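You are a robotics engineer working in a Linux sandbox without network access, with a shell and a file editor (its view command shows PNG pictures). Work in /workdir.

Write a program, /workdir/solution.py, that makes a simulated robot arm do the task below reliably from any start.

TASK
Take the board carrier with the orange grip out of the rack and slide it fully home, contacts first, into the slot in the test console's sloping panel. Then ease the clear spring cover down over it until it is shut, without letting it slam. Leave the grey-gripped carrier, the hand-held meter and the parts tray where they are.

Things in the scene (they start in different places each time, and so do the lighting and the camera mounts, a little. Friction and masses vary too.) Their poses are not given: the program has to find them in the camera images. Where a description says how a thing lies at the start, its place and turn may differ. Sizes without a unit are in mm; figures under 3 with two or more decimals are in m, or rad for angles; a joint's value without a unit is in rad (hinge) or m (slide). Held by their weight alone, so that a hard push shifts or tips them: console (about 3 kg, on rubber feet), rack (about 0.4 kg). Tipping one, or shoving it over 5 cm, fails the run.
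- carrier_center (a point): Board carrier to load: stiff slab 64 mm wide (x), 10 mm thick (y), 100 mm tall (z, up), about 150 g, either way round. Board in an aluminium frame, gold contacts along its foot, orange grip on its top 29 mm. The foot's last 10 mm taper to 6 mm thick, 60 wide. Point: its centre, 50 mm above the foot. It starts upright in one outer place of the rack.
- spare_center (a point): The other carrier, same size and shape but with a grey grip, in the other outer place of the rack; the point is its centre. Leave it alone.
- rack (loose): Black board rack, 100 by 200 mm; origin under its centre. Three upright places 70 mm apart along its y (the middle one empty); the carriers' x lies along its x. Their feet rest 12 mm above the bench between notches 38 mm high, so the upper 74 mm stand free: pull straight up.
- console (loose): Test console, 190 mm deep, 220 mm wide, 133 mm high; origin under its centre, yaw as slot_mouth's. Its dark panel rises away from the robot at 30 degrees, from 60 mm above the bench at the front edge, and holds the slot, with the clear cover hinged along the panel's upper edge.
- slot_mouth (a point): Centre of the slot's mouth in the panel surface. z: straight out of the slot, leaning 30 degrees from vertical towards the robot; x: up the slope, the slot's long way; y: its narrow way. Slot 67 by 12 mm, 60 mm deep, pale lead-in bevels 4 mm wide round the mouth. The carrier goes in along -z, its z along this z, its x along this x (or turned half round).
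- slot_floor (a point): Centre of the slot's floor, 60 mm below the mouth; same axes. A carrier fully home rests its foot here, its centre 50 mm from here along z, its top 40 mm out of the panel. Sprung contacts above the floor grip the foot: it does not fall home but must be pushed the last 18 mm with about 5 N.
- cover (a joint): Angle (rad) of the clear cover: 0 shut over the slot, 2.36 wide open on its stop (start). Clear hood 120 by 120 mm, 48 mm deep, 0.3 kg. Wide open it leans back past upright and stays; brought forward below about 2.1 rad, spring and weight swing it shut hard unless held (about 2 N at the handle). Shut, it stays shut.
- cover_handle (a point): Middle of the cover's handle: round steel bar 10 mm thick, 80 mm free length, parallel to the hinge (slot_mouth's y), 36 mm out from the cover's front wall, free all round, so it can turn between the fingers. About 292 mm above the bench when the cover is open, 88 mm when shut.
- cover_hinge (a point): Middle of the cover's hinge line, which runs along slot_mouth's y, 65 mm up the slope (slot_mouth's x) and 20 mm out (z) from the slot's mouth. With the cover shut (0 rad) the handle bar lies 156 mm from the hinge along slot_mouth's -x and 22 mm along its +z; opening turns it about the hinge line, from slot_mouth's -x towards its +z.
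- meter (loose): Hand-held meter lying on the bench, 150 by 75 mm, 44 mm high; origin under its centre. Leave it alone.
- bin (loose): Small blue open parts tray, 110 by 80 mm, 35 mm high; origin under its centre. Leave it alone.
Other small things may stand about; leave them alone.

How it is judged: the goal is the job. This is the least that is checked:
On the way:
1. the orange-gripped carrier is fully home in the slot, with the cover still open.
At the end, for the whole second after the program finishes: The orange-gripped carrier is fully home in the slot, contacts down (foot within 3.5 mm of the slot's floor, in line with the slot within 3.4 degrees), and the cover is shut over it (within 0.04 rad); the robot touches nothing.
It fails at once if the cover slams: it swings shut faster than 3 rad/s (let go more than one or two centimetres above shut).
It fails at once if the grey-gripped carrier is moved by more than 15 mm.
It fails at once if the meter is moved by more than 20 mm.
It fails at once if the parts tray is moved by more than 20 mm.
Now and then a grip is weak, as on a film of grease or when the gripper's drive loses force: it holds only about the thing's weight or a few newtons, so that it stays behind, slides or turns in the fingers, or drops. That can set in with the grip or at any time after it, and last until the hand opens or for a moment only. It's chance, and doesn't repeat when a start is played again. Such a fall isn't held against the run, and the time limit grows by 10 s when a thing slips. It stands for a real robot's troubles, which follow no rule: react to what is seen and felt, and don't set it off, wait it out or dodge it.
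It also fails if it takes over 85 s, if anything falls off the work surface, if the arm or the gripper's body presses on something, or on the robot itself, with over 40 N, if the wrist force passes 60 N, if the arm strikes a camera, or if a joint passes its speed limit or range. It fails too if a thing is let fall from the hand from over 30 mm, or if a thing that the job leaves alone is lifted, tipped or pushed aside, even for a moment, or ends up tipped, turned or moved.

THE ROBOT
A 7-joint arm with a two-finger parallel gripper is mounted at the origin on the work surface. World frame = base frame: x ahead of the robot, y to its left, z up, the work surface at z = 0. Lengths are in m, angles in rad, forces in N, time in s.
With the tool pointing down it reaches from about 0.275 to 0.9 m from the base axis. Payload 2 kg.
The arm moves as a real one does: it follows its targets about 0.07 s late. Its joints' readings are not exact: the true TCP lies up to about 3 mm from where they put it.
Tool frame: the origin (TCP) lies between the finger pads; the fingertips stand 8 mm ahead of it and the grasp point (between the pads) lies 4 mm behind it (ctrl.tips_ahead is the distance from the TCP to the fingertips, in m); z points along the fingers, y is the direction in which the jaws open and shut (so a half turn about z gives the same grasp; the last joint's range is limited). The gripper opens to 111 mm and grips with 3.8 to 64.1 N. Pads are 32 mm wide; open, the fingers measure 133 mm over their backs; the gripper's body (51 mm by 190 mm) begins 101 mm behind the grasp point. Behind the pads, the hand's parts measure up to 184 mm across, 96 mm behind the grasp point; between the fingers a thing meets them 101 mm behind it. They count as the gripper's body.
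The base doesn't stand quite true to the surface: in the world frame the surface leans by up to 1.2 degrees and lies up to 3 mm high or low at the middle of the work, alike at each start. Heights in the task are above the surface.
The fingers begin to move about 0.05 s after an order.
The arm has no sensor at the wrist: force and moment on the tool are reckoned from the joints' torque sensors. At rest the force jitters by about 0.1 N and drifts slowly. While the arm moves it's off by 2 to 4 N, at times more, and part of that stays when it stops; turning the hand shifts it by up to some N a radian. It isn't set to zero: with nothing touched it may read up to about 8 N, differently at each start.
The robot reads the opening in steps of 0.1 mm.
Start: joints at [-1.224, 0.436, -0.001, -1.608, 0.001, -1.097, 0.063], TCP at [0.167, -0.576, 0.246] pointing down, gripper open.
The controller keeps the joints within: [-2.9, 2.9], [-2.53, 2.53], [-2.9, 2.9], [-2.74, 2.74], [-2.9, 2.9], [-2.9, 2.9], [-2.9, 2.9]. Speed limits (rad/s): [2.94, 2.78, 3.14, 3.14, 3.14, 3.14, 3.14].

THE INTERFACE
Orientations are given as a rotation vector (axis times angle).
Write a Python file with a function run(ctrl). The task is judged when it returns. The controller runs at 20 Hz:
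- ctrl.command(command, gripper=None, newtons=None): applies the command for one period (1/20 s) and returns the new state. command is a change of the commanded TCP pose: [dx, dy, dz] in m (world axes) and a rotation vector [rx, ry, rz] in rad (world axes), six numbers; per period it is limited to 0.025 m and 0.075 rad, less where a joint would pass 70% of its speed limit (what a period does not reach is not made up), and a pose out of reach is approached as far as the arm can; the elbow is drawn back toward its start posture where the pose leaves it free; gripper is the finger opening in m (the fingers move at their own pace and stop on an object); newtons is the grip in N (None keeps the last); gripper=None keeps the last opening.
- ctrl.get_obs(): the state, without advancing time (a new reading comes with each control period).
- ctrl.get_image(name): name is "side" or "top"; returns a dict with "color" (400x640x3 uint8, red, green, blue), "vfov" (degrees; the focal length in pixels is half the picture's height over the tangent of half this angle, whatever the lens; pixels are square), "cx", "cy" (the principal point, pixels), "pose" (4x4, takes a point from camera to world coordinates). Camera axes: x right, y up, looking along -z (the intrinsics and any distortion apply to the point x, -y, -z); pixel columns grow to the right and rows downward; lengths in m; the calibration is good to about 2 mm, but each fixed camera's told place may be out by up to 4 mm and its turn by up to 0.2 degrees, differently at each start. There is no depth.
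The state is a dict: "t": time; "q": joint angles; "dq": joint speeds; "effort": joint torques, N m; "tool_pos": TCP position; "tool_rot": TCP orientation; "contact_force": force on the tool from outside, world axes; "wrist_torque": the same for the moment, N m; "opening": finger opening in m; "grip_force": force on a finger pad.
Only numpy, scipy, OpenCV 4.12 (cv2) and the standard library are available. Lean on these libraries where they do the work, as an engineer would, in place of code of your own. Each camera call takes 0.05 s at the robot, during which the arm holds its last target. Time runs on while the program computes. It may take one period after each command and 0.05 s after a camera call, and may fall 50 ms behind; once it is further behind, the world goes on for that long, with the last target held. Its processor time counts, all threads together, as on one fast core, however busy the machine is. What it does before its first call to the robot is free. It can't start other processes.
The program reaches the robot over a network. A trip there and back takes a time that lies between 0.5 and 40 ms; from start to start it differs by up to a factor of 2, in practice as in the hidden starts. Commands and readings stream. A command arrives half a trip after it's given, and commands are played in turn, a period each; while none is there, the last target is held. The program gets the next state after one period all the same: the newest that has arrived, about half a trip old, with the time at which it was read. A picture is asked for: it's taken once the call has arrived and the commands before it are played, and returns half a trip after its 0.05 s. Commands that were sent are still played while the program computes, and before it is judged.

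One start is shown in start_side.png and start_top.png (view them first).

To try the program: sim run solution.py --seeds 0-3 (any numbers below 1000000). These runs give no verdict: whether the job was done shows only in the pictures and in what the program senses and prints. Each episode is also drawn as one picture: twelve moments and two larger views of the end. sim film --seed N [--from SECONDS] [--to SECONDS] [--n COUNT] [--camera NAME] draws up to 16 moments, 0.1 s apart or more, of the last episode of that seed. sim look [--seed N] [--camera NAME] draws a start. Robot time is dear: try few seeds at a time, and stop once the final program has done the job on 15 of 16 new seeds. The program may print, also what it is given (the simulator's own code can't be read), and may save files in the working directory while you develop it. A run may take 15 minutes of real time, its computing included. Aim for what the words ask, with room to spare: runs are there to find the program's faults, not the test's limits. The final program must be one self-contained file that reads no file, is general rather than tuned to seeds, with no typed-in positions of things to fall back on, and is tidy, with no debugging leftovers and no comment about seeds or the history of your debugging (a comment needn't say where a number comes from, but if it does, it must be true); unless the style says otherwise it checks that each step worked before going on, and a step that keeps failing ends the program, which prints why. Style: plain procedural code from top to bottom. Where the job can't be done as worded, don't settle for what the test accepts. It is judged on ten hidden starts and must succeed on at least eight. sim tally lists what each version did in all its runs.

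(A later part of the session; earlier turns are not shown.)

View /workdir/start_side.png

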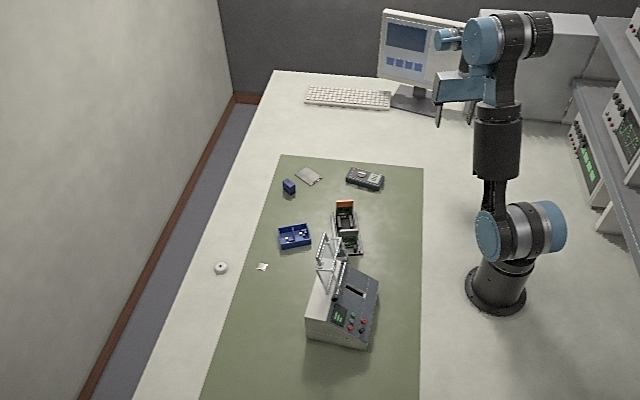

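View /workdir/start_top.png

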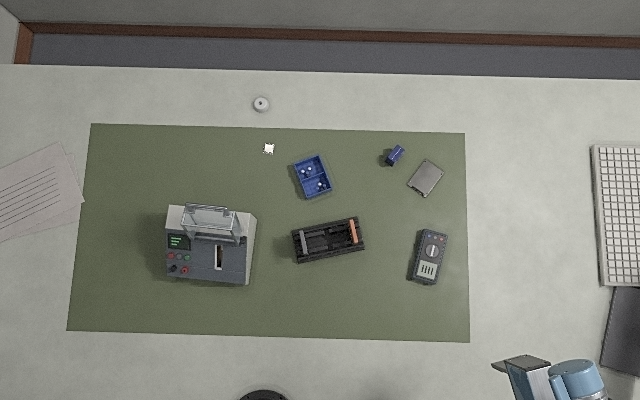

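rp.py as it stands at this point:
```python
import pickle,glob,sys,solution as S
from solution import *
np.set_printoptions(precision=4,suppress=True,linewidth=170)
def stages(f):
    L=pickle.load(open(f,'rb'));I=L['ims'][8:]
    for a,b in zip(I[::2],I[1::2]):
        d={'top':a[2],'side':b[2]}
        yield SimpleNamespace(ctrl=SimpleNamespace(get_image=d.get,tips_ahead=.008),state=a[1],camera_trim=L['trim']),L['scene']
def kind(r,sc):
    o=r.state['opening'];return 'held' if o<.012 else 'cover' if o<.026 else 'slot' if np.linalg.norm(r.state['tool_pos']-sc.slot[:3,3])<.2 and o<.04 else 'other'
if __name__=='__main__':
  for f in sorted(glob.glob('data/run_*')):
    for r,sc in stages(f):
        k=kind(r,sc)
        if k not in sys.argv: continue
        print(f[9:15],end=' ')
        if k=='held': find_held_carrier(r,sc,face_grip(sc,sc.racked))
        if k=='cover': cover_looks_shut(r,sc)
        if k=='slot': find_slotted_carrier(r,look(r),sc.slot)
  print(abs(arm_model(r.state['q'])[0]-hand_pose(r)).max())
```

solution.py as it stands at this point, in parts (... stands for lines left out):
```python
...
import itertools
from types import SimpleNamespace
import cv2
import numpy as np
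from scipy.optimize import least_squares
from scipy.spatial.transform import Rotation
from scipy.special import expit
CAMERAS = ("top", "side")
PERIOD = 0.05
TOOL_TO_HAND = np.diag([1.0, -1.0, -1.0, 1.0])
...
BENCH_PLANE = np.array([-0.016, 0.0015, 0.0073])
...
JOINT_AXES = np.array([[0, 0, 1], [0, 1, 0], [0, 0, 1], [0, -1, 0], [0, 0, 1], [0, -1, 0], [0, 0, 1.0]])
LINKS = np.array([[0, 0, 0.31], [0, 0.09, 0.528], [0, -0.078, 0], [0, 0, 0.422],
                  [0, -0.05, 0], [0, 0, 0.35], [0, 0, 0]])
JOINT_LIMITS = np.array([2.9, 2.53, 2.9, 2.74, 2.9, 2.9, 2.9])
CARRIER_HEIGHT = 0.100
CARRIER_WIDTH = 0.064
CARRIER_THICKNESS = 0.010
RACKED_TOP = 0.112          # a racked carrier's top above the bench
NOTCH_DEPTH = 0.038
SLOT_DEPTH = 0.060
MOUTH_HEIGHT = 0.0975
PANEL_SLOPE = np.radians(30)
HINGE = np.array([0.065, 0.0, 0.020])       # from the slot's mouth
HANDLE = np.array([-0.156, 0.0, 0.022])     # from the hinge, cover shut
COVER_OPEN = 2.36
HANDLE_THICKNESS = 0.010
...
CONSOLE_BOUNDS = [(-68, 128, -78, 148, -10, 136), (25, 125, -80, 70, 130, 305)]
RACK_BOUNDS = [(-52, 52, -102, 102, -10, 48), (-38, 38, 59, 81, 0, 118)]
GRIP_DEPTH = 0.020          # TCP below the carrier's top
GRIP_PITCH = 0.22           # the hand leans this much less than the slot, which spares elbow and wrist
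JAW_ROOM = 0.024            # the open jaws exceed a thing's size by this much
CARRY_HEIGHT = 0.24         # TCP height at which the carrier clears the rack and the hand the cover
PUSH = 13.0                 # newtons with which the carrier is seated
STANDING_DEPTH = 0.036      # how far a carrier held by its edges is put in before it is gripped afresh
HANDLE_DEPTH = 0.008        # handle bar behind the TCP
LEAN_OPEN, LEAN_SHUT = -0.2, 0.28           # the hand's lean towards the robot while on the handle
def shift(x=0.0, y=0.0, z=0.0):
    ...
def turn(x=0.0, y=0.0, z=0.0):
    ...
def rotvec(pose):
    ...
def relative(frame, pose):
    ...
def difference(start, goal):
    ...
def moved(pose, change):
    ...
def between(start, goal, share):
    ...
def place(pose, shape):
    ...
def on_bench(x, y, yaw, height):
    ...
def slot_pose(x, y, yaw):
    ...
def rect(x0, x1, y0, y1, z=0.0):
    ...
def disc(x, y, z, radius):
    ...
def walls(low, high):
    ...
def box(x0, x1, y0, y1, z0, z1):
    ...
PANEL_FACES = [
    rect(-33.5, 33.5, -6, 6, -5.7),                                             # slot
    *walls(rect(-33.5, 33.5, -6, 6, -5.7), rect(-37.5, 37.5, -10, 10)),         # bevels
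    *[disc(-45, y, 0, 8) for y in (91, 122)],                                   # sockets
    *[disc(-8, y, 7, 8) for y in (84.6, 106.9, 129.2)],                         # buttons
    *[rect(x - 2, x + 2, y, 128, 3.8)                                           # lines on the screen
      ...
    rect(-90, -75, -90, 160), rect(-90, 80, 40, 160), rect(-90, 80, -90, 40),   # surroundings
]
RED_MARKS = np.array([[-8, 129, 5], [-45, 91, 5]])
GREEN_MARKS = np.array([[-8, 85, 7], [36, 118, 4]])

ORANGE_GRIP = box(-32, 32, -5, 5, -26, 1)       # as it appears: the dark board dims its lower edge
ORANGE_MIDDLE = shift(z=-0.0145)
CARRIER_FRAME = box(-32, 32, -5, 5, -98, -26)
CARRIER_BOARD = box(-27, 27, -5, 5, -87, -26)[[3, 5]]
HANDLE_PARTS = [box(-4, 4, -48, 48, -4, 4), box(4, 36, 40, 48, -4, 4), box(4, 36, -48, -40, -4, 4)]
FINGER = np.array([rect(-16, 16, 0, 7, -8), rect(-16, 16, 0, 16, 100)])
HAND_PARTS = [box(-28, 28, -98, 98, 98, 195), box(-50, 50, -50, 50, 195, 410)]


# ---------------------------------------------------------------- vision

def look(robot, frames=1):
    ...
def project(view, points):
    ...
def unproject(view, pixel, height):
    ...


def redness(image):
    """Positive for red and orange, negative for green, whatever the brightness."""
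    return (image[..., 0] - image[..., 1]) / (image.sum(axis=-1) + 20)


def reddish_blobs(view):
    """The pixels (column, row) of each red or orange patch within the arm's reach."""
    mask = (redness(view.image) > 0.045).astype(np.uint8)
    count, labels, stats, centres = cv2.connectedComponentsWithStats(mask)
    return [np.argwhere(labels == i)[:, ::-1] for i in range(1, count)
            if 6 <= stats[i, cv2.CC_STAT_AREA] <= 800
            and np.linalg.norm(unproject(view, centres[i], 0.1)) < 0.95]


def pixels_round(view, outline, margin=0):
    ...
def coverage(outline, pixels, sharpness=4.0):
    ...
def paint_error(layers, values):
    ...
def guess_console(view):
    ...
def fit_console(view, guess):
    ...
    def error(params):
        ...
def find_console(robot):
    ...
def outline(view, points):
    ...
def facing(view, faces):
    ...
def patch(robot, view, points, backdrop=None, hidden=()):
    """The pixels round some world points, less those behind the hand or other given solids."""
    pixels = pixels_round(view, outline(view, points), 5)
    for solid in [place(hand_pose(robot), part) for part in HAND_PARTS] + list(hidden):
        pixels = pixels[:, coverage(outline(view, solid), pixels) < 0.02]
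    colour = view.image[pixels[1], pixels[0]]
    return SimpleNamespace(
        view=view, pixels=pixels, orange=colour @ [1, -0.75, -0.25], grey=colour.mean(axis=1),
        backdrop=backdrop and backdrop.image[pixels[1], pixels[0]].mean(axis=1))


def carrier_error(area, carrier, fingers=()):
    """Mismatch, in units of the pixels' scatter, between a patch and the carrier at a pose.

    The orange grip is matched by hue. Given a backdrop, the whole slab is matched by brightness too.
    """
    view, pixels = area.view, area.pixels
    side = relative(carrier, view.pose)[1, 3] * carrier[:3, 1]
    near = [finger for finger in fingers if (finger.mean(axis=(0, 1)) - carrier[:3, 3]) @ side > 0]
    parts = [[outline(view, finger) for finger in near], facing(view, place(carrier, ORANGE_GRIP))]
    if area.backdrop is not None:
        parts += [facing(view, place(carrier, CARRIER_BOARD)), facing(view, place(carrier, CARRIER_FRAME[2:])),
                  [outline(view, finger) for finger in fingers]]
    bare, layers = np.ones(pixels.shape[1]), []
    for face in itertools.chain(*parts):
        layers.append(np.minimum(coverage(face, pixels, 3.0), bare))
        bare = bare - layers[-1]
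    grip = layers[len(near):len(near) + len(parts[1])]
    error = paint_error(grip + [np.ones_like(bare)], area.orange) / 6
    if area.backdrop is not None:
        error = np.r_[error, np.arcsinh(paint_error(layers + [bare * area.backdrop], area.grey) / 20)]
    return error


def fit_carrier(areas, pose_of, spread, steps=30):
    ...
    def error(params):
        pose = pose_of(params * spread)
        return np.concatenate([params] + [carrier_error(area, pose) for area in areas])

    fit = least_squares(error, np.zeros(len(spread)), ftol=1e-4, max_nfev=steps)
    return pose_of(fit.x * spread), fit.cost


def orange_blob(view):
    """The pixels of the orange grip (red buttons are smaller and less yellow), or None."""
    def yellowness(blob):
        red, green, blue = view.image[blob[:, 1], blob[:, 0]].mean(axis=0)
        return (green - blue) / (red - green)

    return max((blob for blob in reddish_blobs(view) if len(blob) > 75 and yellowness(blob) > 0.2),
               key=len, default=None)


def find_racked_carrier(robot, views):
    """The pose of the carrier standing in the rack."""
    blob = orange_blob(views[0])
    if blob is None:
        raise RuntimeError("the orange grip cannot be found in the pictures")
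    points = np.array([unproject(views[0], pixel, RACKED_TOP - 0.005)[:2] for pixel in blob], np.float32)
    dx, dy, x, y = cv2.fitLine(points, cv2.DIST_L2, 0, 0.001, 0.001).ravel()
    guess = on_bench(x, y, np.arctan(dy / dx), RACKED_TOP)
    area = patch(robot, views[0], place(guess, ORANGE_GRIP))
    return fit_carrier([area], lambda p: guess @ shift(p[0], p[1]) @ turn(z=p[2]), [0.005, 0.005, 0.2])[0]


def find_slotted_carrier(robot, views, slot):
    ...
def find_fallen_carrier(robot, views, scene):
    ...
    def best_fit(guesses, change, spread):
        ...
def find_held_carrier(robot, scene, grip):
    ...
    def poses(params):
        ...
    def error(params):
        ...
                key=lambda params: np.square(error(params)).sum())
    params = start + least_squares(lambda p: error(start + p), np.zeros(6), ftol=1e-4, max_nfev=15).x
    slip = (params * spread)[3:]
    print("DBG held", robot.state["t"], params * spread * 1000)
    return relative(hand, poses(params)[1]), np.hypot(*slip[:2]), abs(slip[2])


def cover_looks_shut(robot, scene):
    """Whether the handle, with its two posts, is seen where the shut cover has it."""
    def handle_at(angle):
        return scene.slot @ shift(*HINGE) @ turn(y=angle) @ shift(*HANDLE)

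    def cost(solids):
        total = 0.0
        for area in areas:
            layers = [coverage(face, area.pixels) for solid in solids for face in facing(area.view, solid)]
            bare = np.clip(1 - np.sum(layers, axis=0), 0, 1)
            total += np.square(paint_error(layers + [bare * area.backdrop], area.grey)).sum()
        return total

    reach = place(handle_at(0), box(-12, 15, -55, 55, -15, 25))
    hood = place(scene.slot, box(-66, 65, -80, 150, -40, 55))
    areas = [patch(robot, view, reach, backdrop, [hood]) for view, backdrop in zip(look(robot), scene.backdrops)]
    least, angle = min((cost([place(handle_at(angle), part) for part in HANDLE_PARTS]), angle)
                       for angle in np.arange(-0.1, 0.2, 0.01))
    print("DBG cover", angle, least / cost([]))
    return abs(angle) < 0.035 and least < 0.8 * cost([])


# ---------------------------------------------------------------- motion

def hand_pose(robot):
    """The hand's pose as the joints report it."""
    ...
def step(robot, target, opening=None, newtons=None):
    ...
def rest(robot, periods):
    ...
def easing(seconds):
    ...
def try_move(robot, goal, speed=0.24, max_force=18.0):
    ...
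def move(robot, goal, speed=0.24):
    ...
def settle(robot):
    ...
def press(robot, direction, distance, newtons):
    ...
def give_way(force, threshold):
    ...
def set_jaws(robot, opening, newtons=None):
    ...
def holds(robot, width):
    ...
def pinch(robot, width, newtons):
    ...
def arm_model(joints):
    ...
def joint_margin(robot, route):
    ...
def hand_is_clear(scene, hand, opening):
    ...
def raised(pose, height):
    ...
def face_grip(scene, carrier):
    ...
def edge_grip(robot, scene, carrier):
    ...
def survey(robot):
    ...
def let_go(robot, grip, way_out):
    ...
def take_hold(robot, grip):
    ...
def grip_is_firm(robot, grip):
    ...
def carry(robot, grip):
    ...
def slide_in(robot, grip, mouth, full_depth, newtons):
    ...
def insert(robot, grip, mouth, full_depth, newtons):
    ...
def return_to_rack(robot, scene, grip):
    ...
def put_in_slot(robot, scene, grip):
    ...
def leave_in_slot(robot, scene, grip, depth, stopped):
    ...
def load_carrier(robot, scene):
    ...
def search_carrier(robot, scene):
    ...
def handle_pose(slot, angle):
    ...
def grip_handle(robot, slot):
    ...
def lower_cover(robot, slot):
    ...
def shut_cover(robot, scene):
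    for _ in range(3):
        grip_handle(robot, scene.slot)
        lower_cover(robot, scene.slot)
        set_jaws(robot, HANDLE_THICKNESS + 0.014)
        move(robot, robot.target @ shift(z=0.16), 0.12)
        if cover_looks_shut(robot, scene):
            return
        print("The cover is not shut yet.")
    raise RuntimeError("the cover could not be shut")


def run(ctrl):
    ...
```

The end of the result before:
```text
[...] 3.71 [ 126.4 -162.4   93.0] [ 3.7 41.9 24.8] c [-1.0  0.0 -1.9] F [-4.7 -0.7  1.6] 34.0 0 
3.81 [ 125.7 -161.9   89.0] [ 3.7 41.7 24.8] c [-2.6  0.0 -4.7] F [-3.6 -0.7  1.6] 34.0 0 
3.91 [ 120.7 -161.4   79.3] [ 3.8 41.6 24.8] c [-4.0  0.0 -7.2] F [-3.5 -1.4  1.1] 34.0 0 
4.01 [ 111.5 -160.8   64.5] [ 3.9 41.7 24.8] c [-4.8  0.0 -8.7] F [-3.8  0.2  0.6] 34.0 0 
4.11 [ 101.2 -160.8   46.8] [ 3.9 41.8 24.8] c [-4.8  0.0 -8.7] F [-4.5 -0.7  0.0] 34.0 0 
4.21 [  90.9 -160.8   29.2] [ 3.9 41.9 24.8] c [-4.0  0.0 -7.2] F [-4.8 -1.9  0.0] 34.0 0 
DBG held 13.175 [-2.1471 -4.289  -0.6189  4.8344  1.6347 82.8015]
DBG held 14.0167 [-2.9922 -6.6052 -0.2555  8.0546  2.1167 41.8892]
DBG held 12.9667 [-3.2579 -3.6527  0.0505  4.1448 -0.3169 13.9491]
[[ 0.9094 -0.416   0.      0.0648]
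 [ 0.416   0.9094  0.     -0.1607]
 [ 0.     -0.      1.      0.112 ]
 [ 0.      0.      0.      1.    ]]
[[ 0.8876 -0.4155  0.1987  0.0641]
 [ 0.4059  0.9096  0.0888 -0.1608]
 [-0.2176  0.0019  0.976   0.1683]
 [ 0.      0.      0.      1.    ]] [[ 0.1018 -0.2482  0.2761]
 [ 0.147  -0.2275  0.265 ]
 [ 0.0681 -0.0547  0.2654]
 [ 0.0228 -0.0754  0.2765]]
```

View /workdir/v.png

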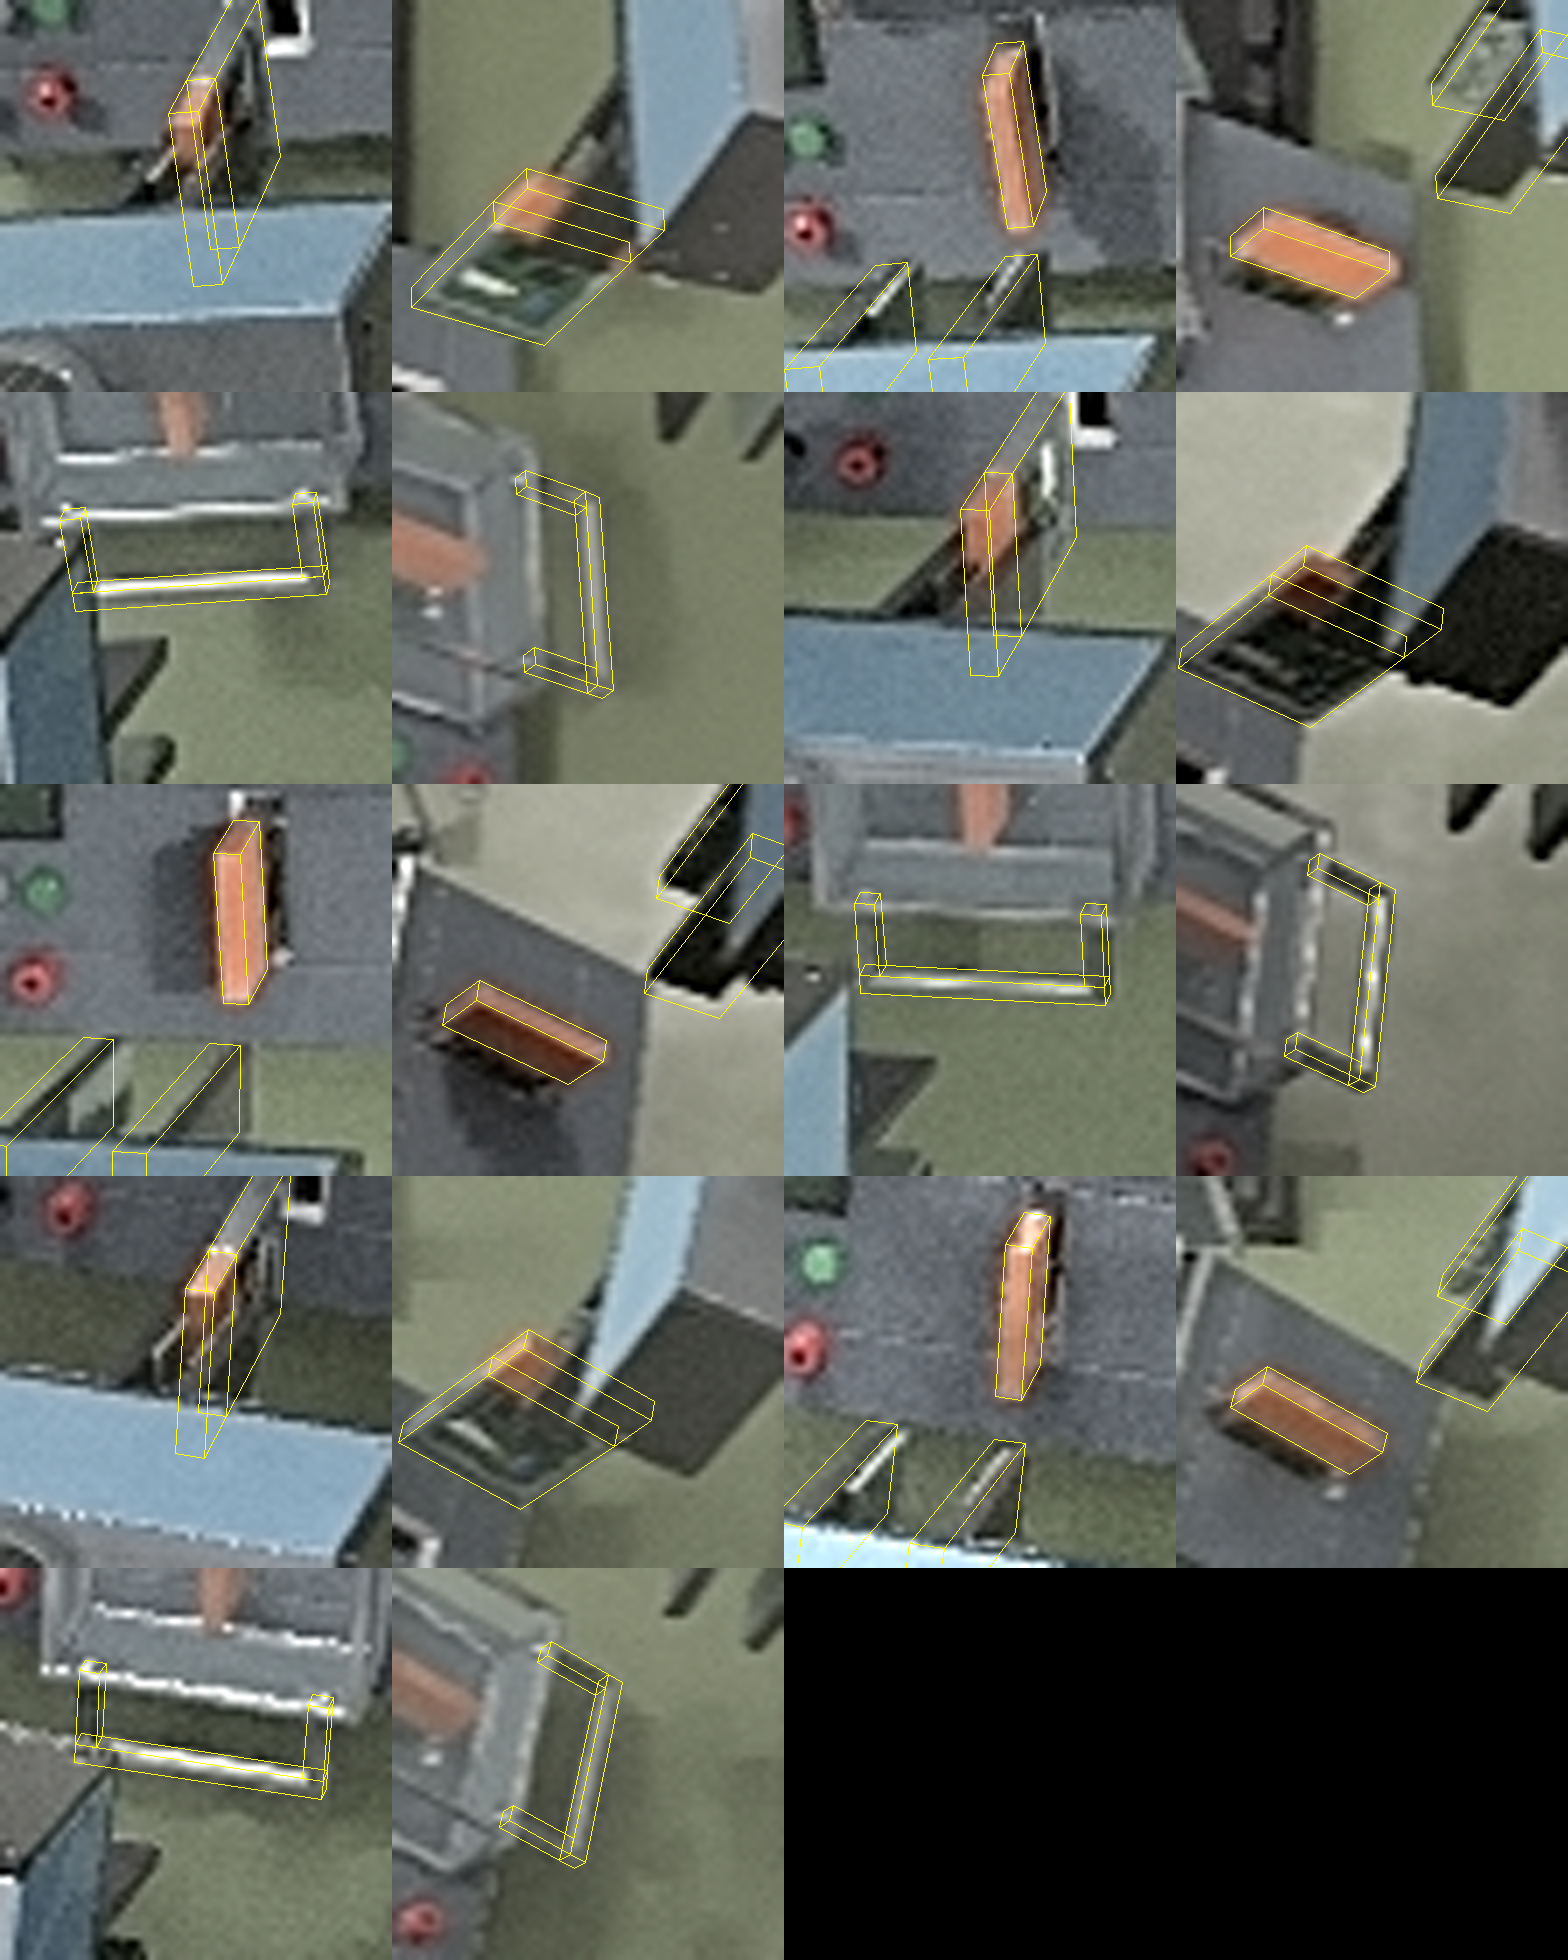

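```bash
cd /workdir; mv data/run_421093.pkl data/x_421093.pkl; cat > t1.py <<'E'
from rp import *
T=[]
for f in sorted(glob.glob('data/run_*')):
    st=list(stages(f))
    for r,sc in st:
        k=kind(r,sc)
        if k=='held':
            g=face_grip(sc,sc.racked);seen=find_held_carrier(r,sc,g)[0];P=hand_pose(r)@shift(*((seen-g.carrier)@shift(.024,0,-.015))[:3,3])@g.carrier
            Z,X=np.mgrid[20:-115:-1/3,45:-45:-1/3];v=look(r)[1];im=cv2.remap(v.image,project(v,place(P,np.dstack([X,0*X+5,Z]))).astype('f4'),None,2);T.append(im*100/im.mean())
        if k=='cover':
            H=lambda a:sc.slot@shift(*HINGE)@turn(y=a)@shift(*HANDLE)
            reach=place(H(0),box(-12,15,-55,55,-15,25));hood=place(sc.slot,box(-66,65,-80,150,-40,55));A=np.arange(-.1,.2,.01);tot=0;o=[]
            for v,b in zip(look(r),sc.backdrops):
                px=patch(r,v,reach,None,[hood]).pixels;ch=lambda c:(c[:,1]-c[:,2])/(c.sum(1)+20);val=ch(v.image[px[1],px[0]])-ch(b.image[px[1],px[0]])
                c=np.array([np.corrcoef(np.max([coverage(outline(v,place(H(a),p)),px,2.) for p in HANDLE_PARTS],0),val)[0,1] for a in A]);tot=tot+c;o+=[A[c.argmin()],c.min()]
            print(f,np.array(o),A[tot.argmin()].round(2),tot.min()/2)
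T.append(np.mean(T,0));im=np.clip(np.hstack(T),0,255).astype('u1')[...,::-1].copy()
for i in range(len(T)):
  for x in range(-40,41,10):
    for z in range(-100,1,10): cv2.circle(im,(i*270+(45-x)*3,(20-z)*3),1,(0,255,255))
cv2.imwrite('v.png',im)
E
python3 t1.py
```

View /workdir/v.png

```text
DBG held 12.9667 [-3.2579 -3.6527  0.0505  4.1448 -0.3169 13.9491]
data/run_402201.pkl [-0.     -0.8285 -0.02   -0.8577] -0.01 -0.8417068388293896
DBG held 12.9417 [-4.9915  1.6482 -0.124   7.6026  0.5135 28.7028]
data/run_405162.pkl [-0.     -0.915   0.01   -0.7259] 0.01 -0.8194553236926485
DBG held 14.0167 [-2.9922 -6.6052 -0.2555  8.0546  2.1167 41.8892]
data/run_416515.pkl [-0.     -0.6841  0.01   -0.2641] -0.0 -0.4738715654852216
DBG held 13.5167 [-1.2016 -0.5266 -0.3986  3.6654 -0.7865 12.6256]
data/run_419836.pkl [-0.     -0.7334 -0.01   -0.8568] -0.0 -0.7930584391633007
DBG held 13.175 [-2.1471 -4.289  -0.6189  4.8344  1.6347 82.8015]
data/run_422322.pkl [-0.02   -0.7848 -0.     -0.9271] -0.01 -0.8509475529117848
```

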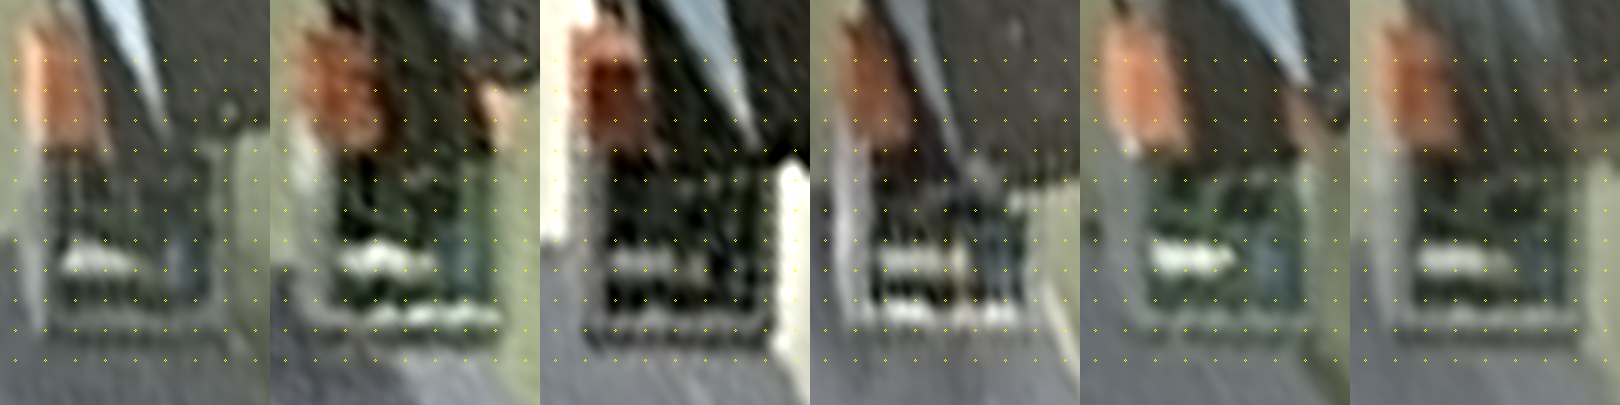

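```bash
cd /workdir; python3 - <<'E'
s=open('solution.py').read()
def rep(a,b):
    global s
    assert a in s,a
    s=s.replace(a,b)
def fn(name,nxt,new):
    global s
    a=s.index('def '+name+'(');b=s.index(nxt,a+5);s=s[:a]+new+'\n\n\n'+s[b:]
fn('cover_looks_shut','# -------','''def cover_looks_shut(robot, scene):
    """Whether the steel handle stands out in hue from the bench where the shut cover has it."""
    def handle_at(angle):
        return scene.slot @ shift(*HINGE) @ turn(y=angle) @ shift(*HANDLE)

    reach = place(handle_at(0), box(-12, 15, -55, 55, -15, 25))
    hood = place(scene.slot, box(-66, 65, -80, 150, -40, 55))
    angles, matches = np.arange(-0.1, 0.2, 0.01), []
    for view, backdrop in zip(look(robot), scene.backdrops):
        pixels = patch(robot, view, reach, hidden=[hood]).pixels
        if pixels.shape[1] < 150:
            continue
        now, before = (yellowness(seen.image[pixels[1], pixels[0]]) for seen in (view, backdrop))
        shapes = [np.max([coverage(outline(view, place(handle_at(angle), part)), pixels, 2.0)
                          for part in HANDLE_PARTS], axis=0) for angle in angles]
        matches.append(np.corrcoef(before - now, shapes)[0, 1:])
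    if not matches:
        return False
    match = np.mean(matches, axis=0)
    print("DBG cover", angles[match.argmax()].round(2), match.max())
    return match.max() > 0.25 and abs(angles[match.argmax()]) < 0.035''')
rep('''def reddish_blobs''','''def yellowness(image):
    """Positive for orange and for the bench mat, about zero for grey and red."""
    return (image[..., 1] - image[..., 2]) / (image.sum(axis=-1) + 20)


def reddish_blobs''')
fn('orange_blob','def find_racked','''def orange_blob(view):
    """The pixels of the orange grip (red buttons are smaller and less yellow), or None."""
    for blob in sorted(reddish_blobs(view), key=len, reverse=True):
        colour = view.image[blob[:, 1], blob[:, 0]].mean(axis=0)
        if len(blob) > 75 and yellowness(colour) > 0.2 * redness(colour):
            return blob
    return None''')
rep('''CARRIER_FRAME = box(-32, 32, -5, 5, -98, -26)
CARRIER_BOARD = box(-27, 27, -5, 5, -87, -26)[[3, 5]]
''','''CARRIER_FACES = np.concatenate([
    box(2, 24, -5, 5, -70, -63)[[5]], box(-24, -2, -5, 5, -70, -63)[[3]],       # labels
    box(-27, 27, -5, 5, -82, -26)[[3, 5]],                                      # board
    box(-32, 32, -5, 5, -90, -82)[[3, 5]],                                      # bottom rail
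    box(-32, 32, -5, 5, -90, -26)[2:],                                          # frame
    box(-31, 31, -3, 3, -100, -90)[[3, 5]],                                     # foot
])
''')
rep('''[facing(view, place(carrier, CARRIER_BOARD)), facing(view, place(carrier, CARRIER_FRAME[2:])),
                  [outline''','''[facing(view, place(carrier, CARRIER_FACES)), [outline''')
rep('''        view=view, pixels=pixels, orange=colour @ [1, -0.75, -0.25], grey=colour.mean(axis=1),
        backdrop=backdrop and backdrop.image[pixels[1], pixels[0]].mean(axis=1))''','''        view=view, pixels=pixels, orange=colour @ [1, -0.75, -0.25], tones=colour @ to_tones,
        backdrop=backdrop and backdrop.image[pixels[1], pixels[0]] @ to_tones)''')
rep('''    colour = view.image[pixels[1], pixels[0]]
    return Simple''','''    colour = view.image[pixels[1], pixels[0]]
    to_tones = np.array([[0.3, 0], [0.6, 2], [0.1, -2]])        # brightness; green less blue
    return Simple''')
rep('layers + [bare * area.backdrop], area.grey)','layers + list(bare * area.backdrop.T), area.tones)')
rep('matched by brightness too','matched against it too')
open('solution.py','w').write(s)
E
python3 rp.py held cover
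cat > t2.py <<'E'
from rp import *
D=[(r,sc) for f in sorted(glob.glob('data/run_*')) for r,sc in stages(f) if kind(r,sc)=='held']
S.print=lambda *a:O.append(a[2]);ls=S.least_squares
def w(*a,**k): r=ls(*a,**k);C.append(r.cost);return r
S.least_squares=w
for a in[(16,7,16,16),(16,4,16,12),(14,5,16,12),(13,4,20,12),(14,5,20,16),(16,5,20,12),(12,5,16,16)]:
    O=[];C=[];S.FINGER=np.array([rect(-a[0],a[0],0,a[1],-8),rect(-a[2],a[2],0,a[3],100)])
    for r,sc in D: find_held_carrier(r,sc,face_grip(sc,sc.racked))
    print(a,sum(C),np.mean(O,0),np.std(O,0))
E
OMP_NUM_THREADS=1 python3 t2.py
```

```text
402201 DBG held 12.9667 [-3.1928 -3.4323  0.7195  4.2654 -1.1991 -7.6957]
402201 DBG cover -0.01 0.8417068388293896
405162 DBG held 12.9417 [-4.9746  1.4705  0.0018  7.4087  0.3621 37.972 ]
405162 DBG cover 0.01 0.8194553236926485
416515 DBG held 14.0167 [-2.9281 -6.4601 -0.3882  7.9113  1.4149 29.0597]
416515 DBG cover -0.0 0.4738715654852216
419836 DBG held 13.5167 [-1.1455 -0.4174 -0.5459  3.5475 -0.47   13.3068]
419836 DBG cover -0.0 0.7930584391633005
422322 DBG held 13.175 [-1.7646 -3.6985 -0.2223  4.9665  1.5584 71.8131]
422322 DBG cover -0.01 0.8509475529117847
0.000540553099460328
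(16, 7, 16, 16) 8422.997991595612 [-2.8011 -2.5076 -0.087   5.6199  0.3332 28.8912] [ 1.3197  2.7601  0.4423  1.7324  1.0644 26.4811]
(16, 4, 16, 12) 8499.939735771333 [-2.4389 -2.5224 -0.4012  5.1989  0.6374 30.2811] [ 1.3277  2.8327  0.3886  1.7904  1.1485 24.1579]
(14, 5, 16, 12) 8452.820394446824 [-1.2163 -2.5556 -0.3284  3.9789  0.5382 30.1676] [ 1.5017  2.7861  0.4154  1.9562  1.0018 24.5186]
(13, 4, 20, 12) 8457.641196385335 [-1.5369 -2.5592 -0.3216  4.3337  0.6031 32.4872] [ 1.3377  2.7656  0.4064  1.9127  1.1823 25.533 ]
(14, 5, 20, 16) 8439.940798378755 [-2.4113 -2.5483 -0.187   5.221   0.4621 32.1344] [ 1.2624  2.756   0.3164  1.8368  1.0978 25.9865]
(16, 5, 20, 12) 8480.02138976793 [-3.4915 -2.5471 -0.2211  6.2972  0.4649 31.9853] [ 1.4093  2.8017  0.4741  1.9051  1.0129 23.4112]
(12, 5, 16, 16) 8411.21175795634 [-0.2638 -2.6801 -0.6107  2.7937  0.5515 24.1545] [ 1.3079  2.8126  0.7826  1.8937  0.9866 15.7268]
```

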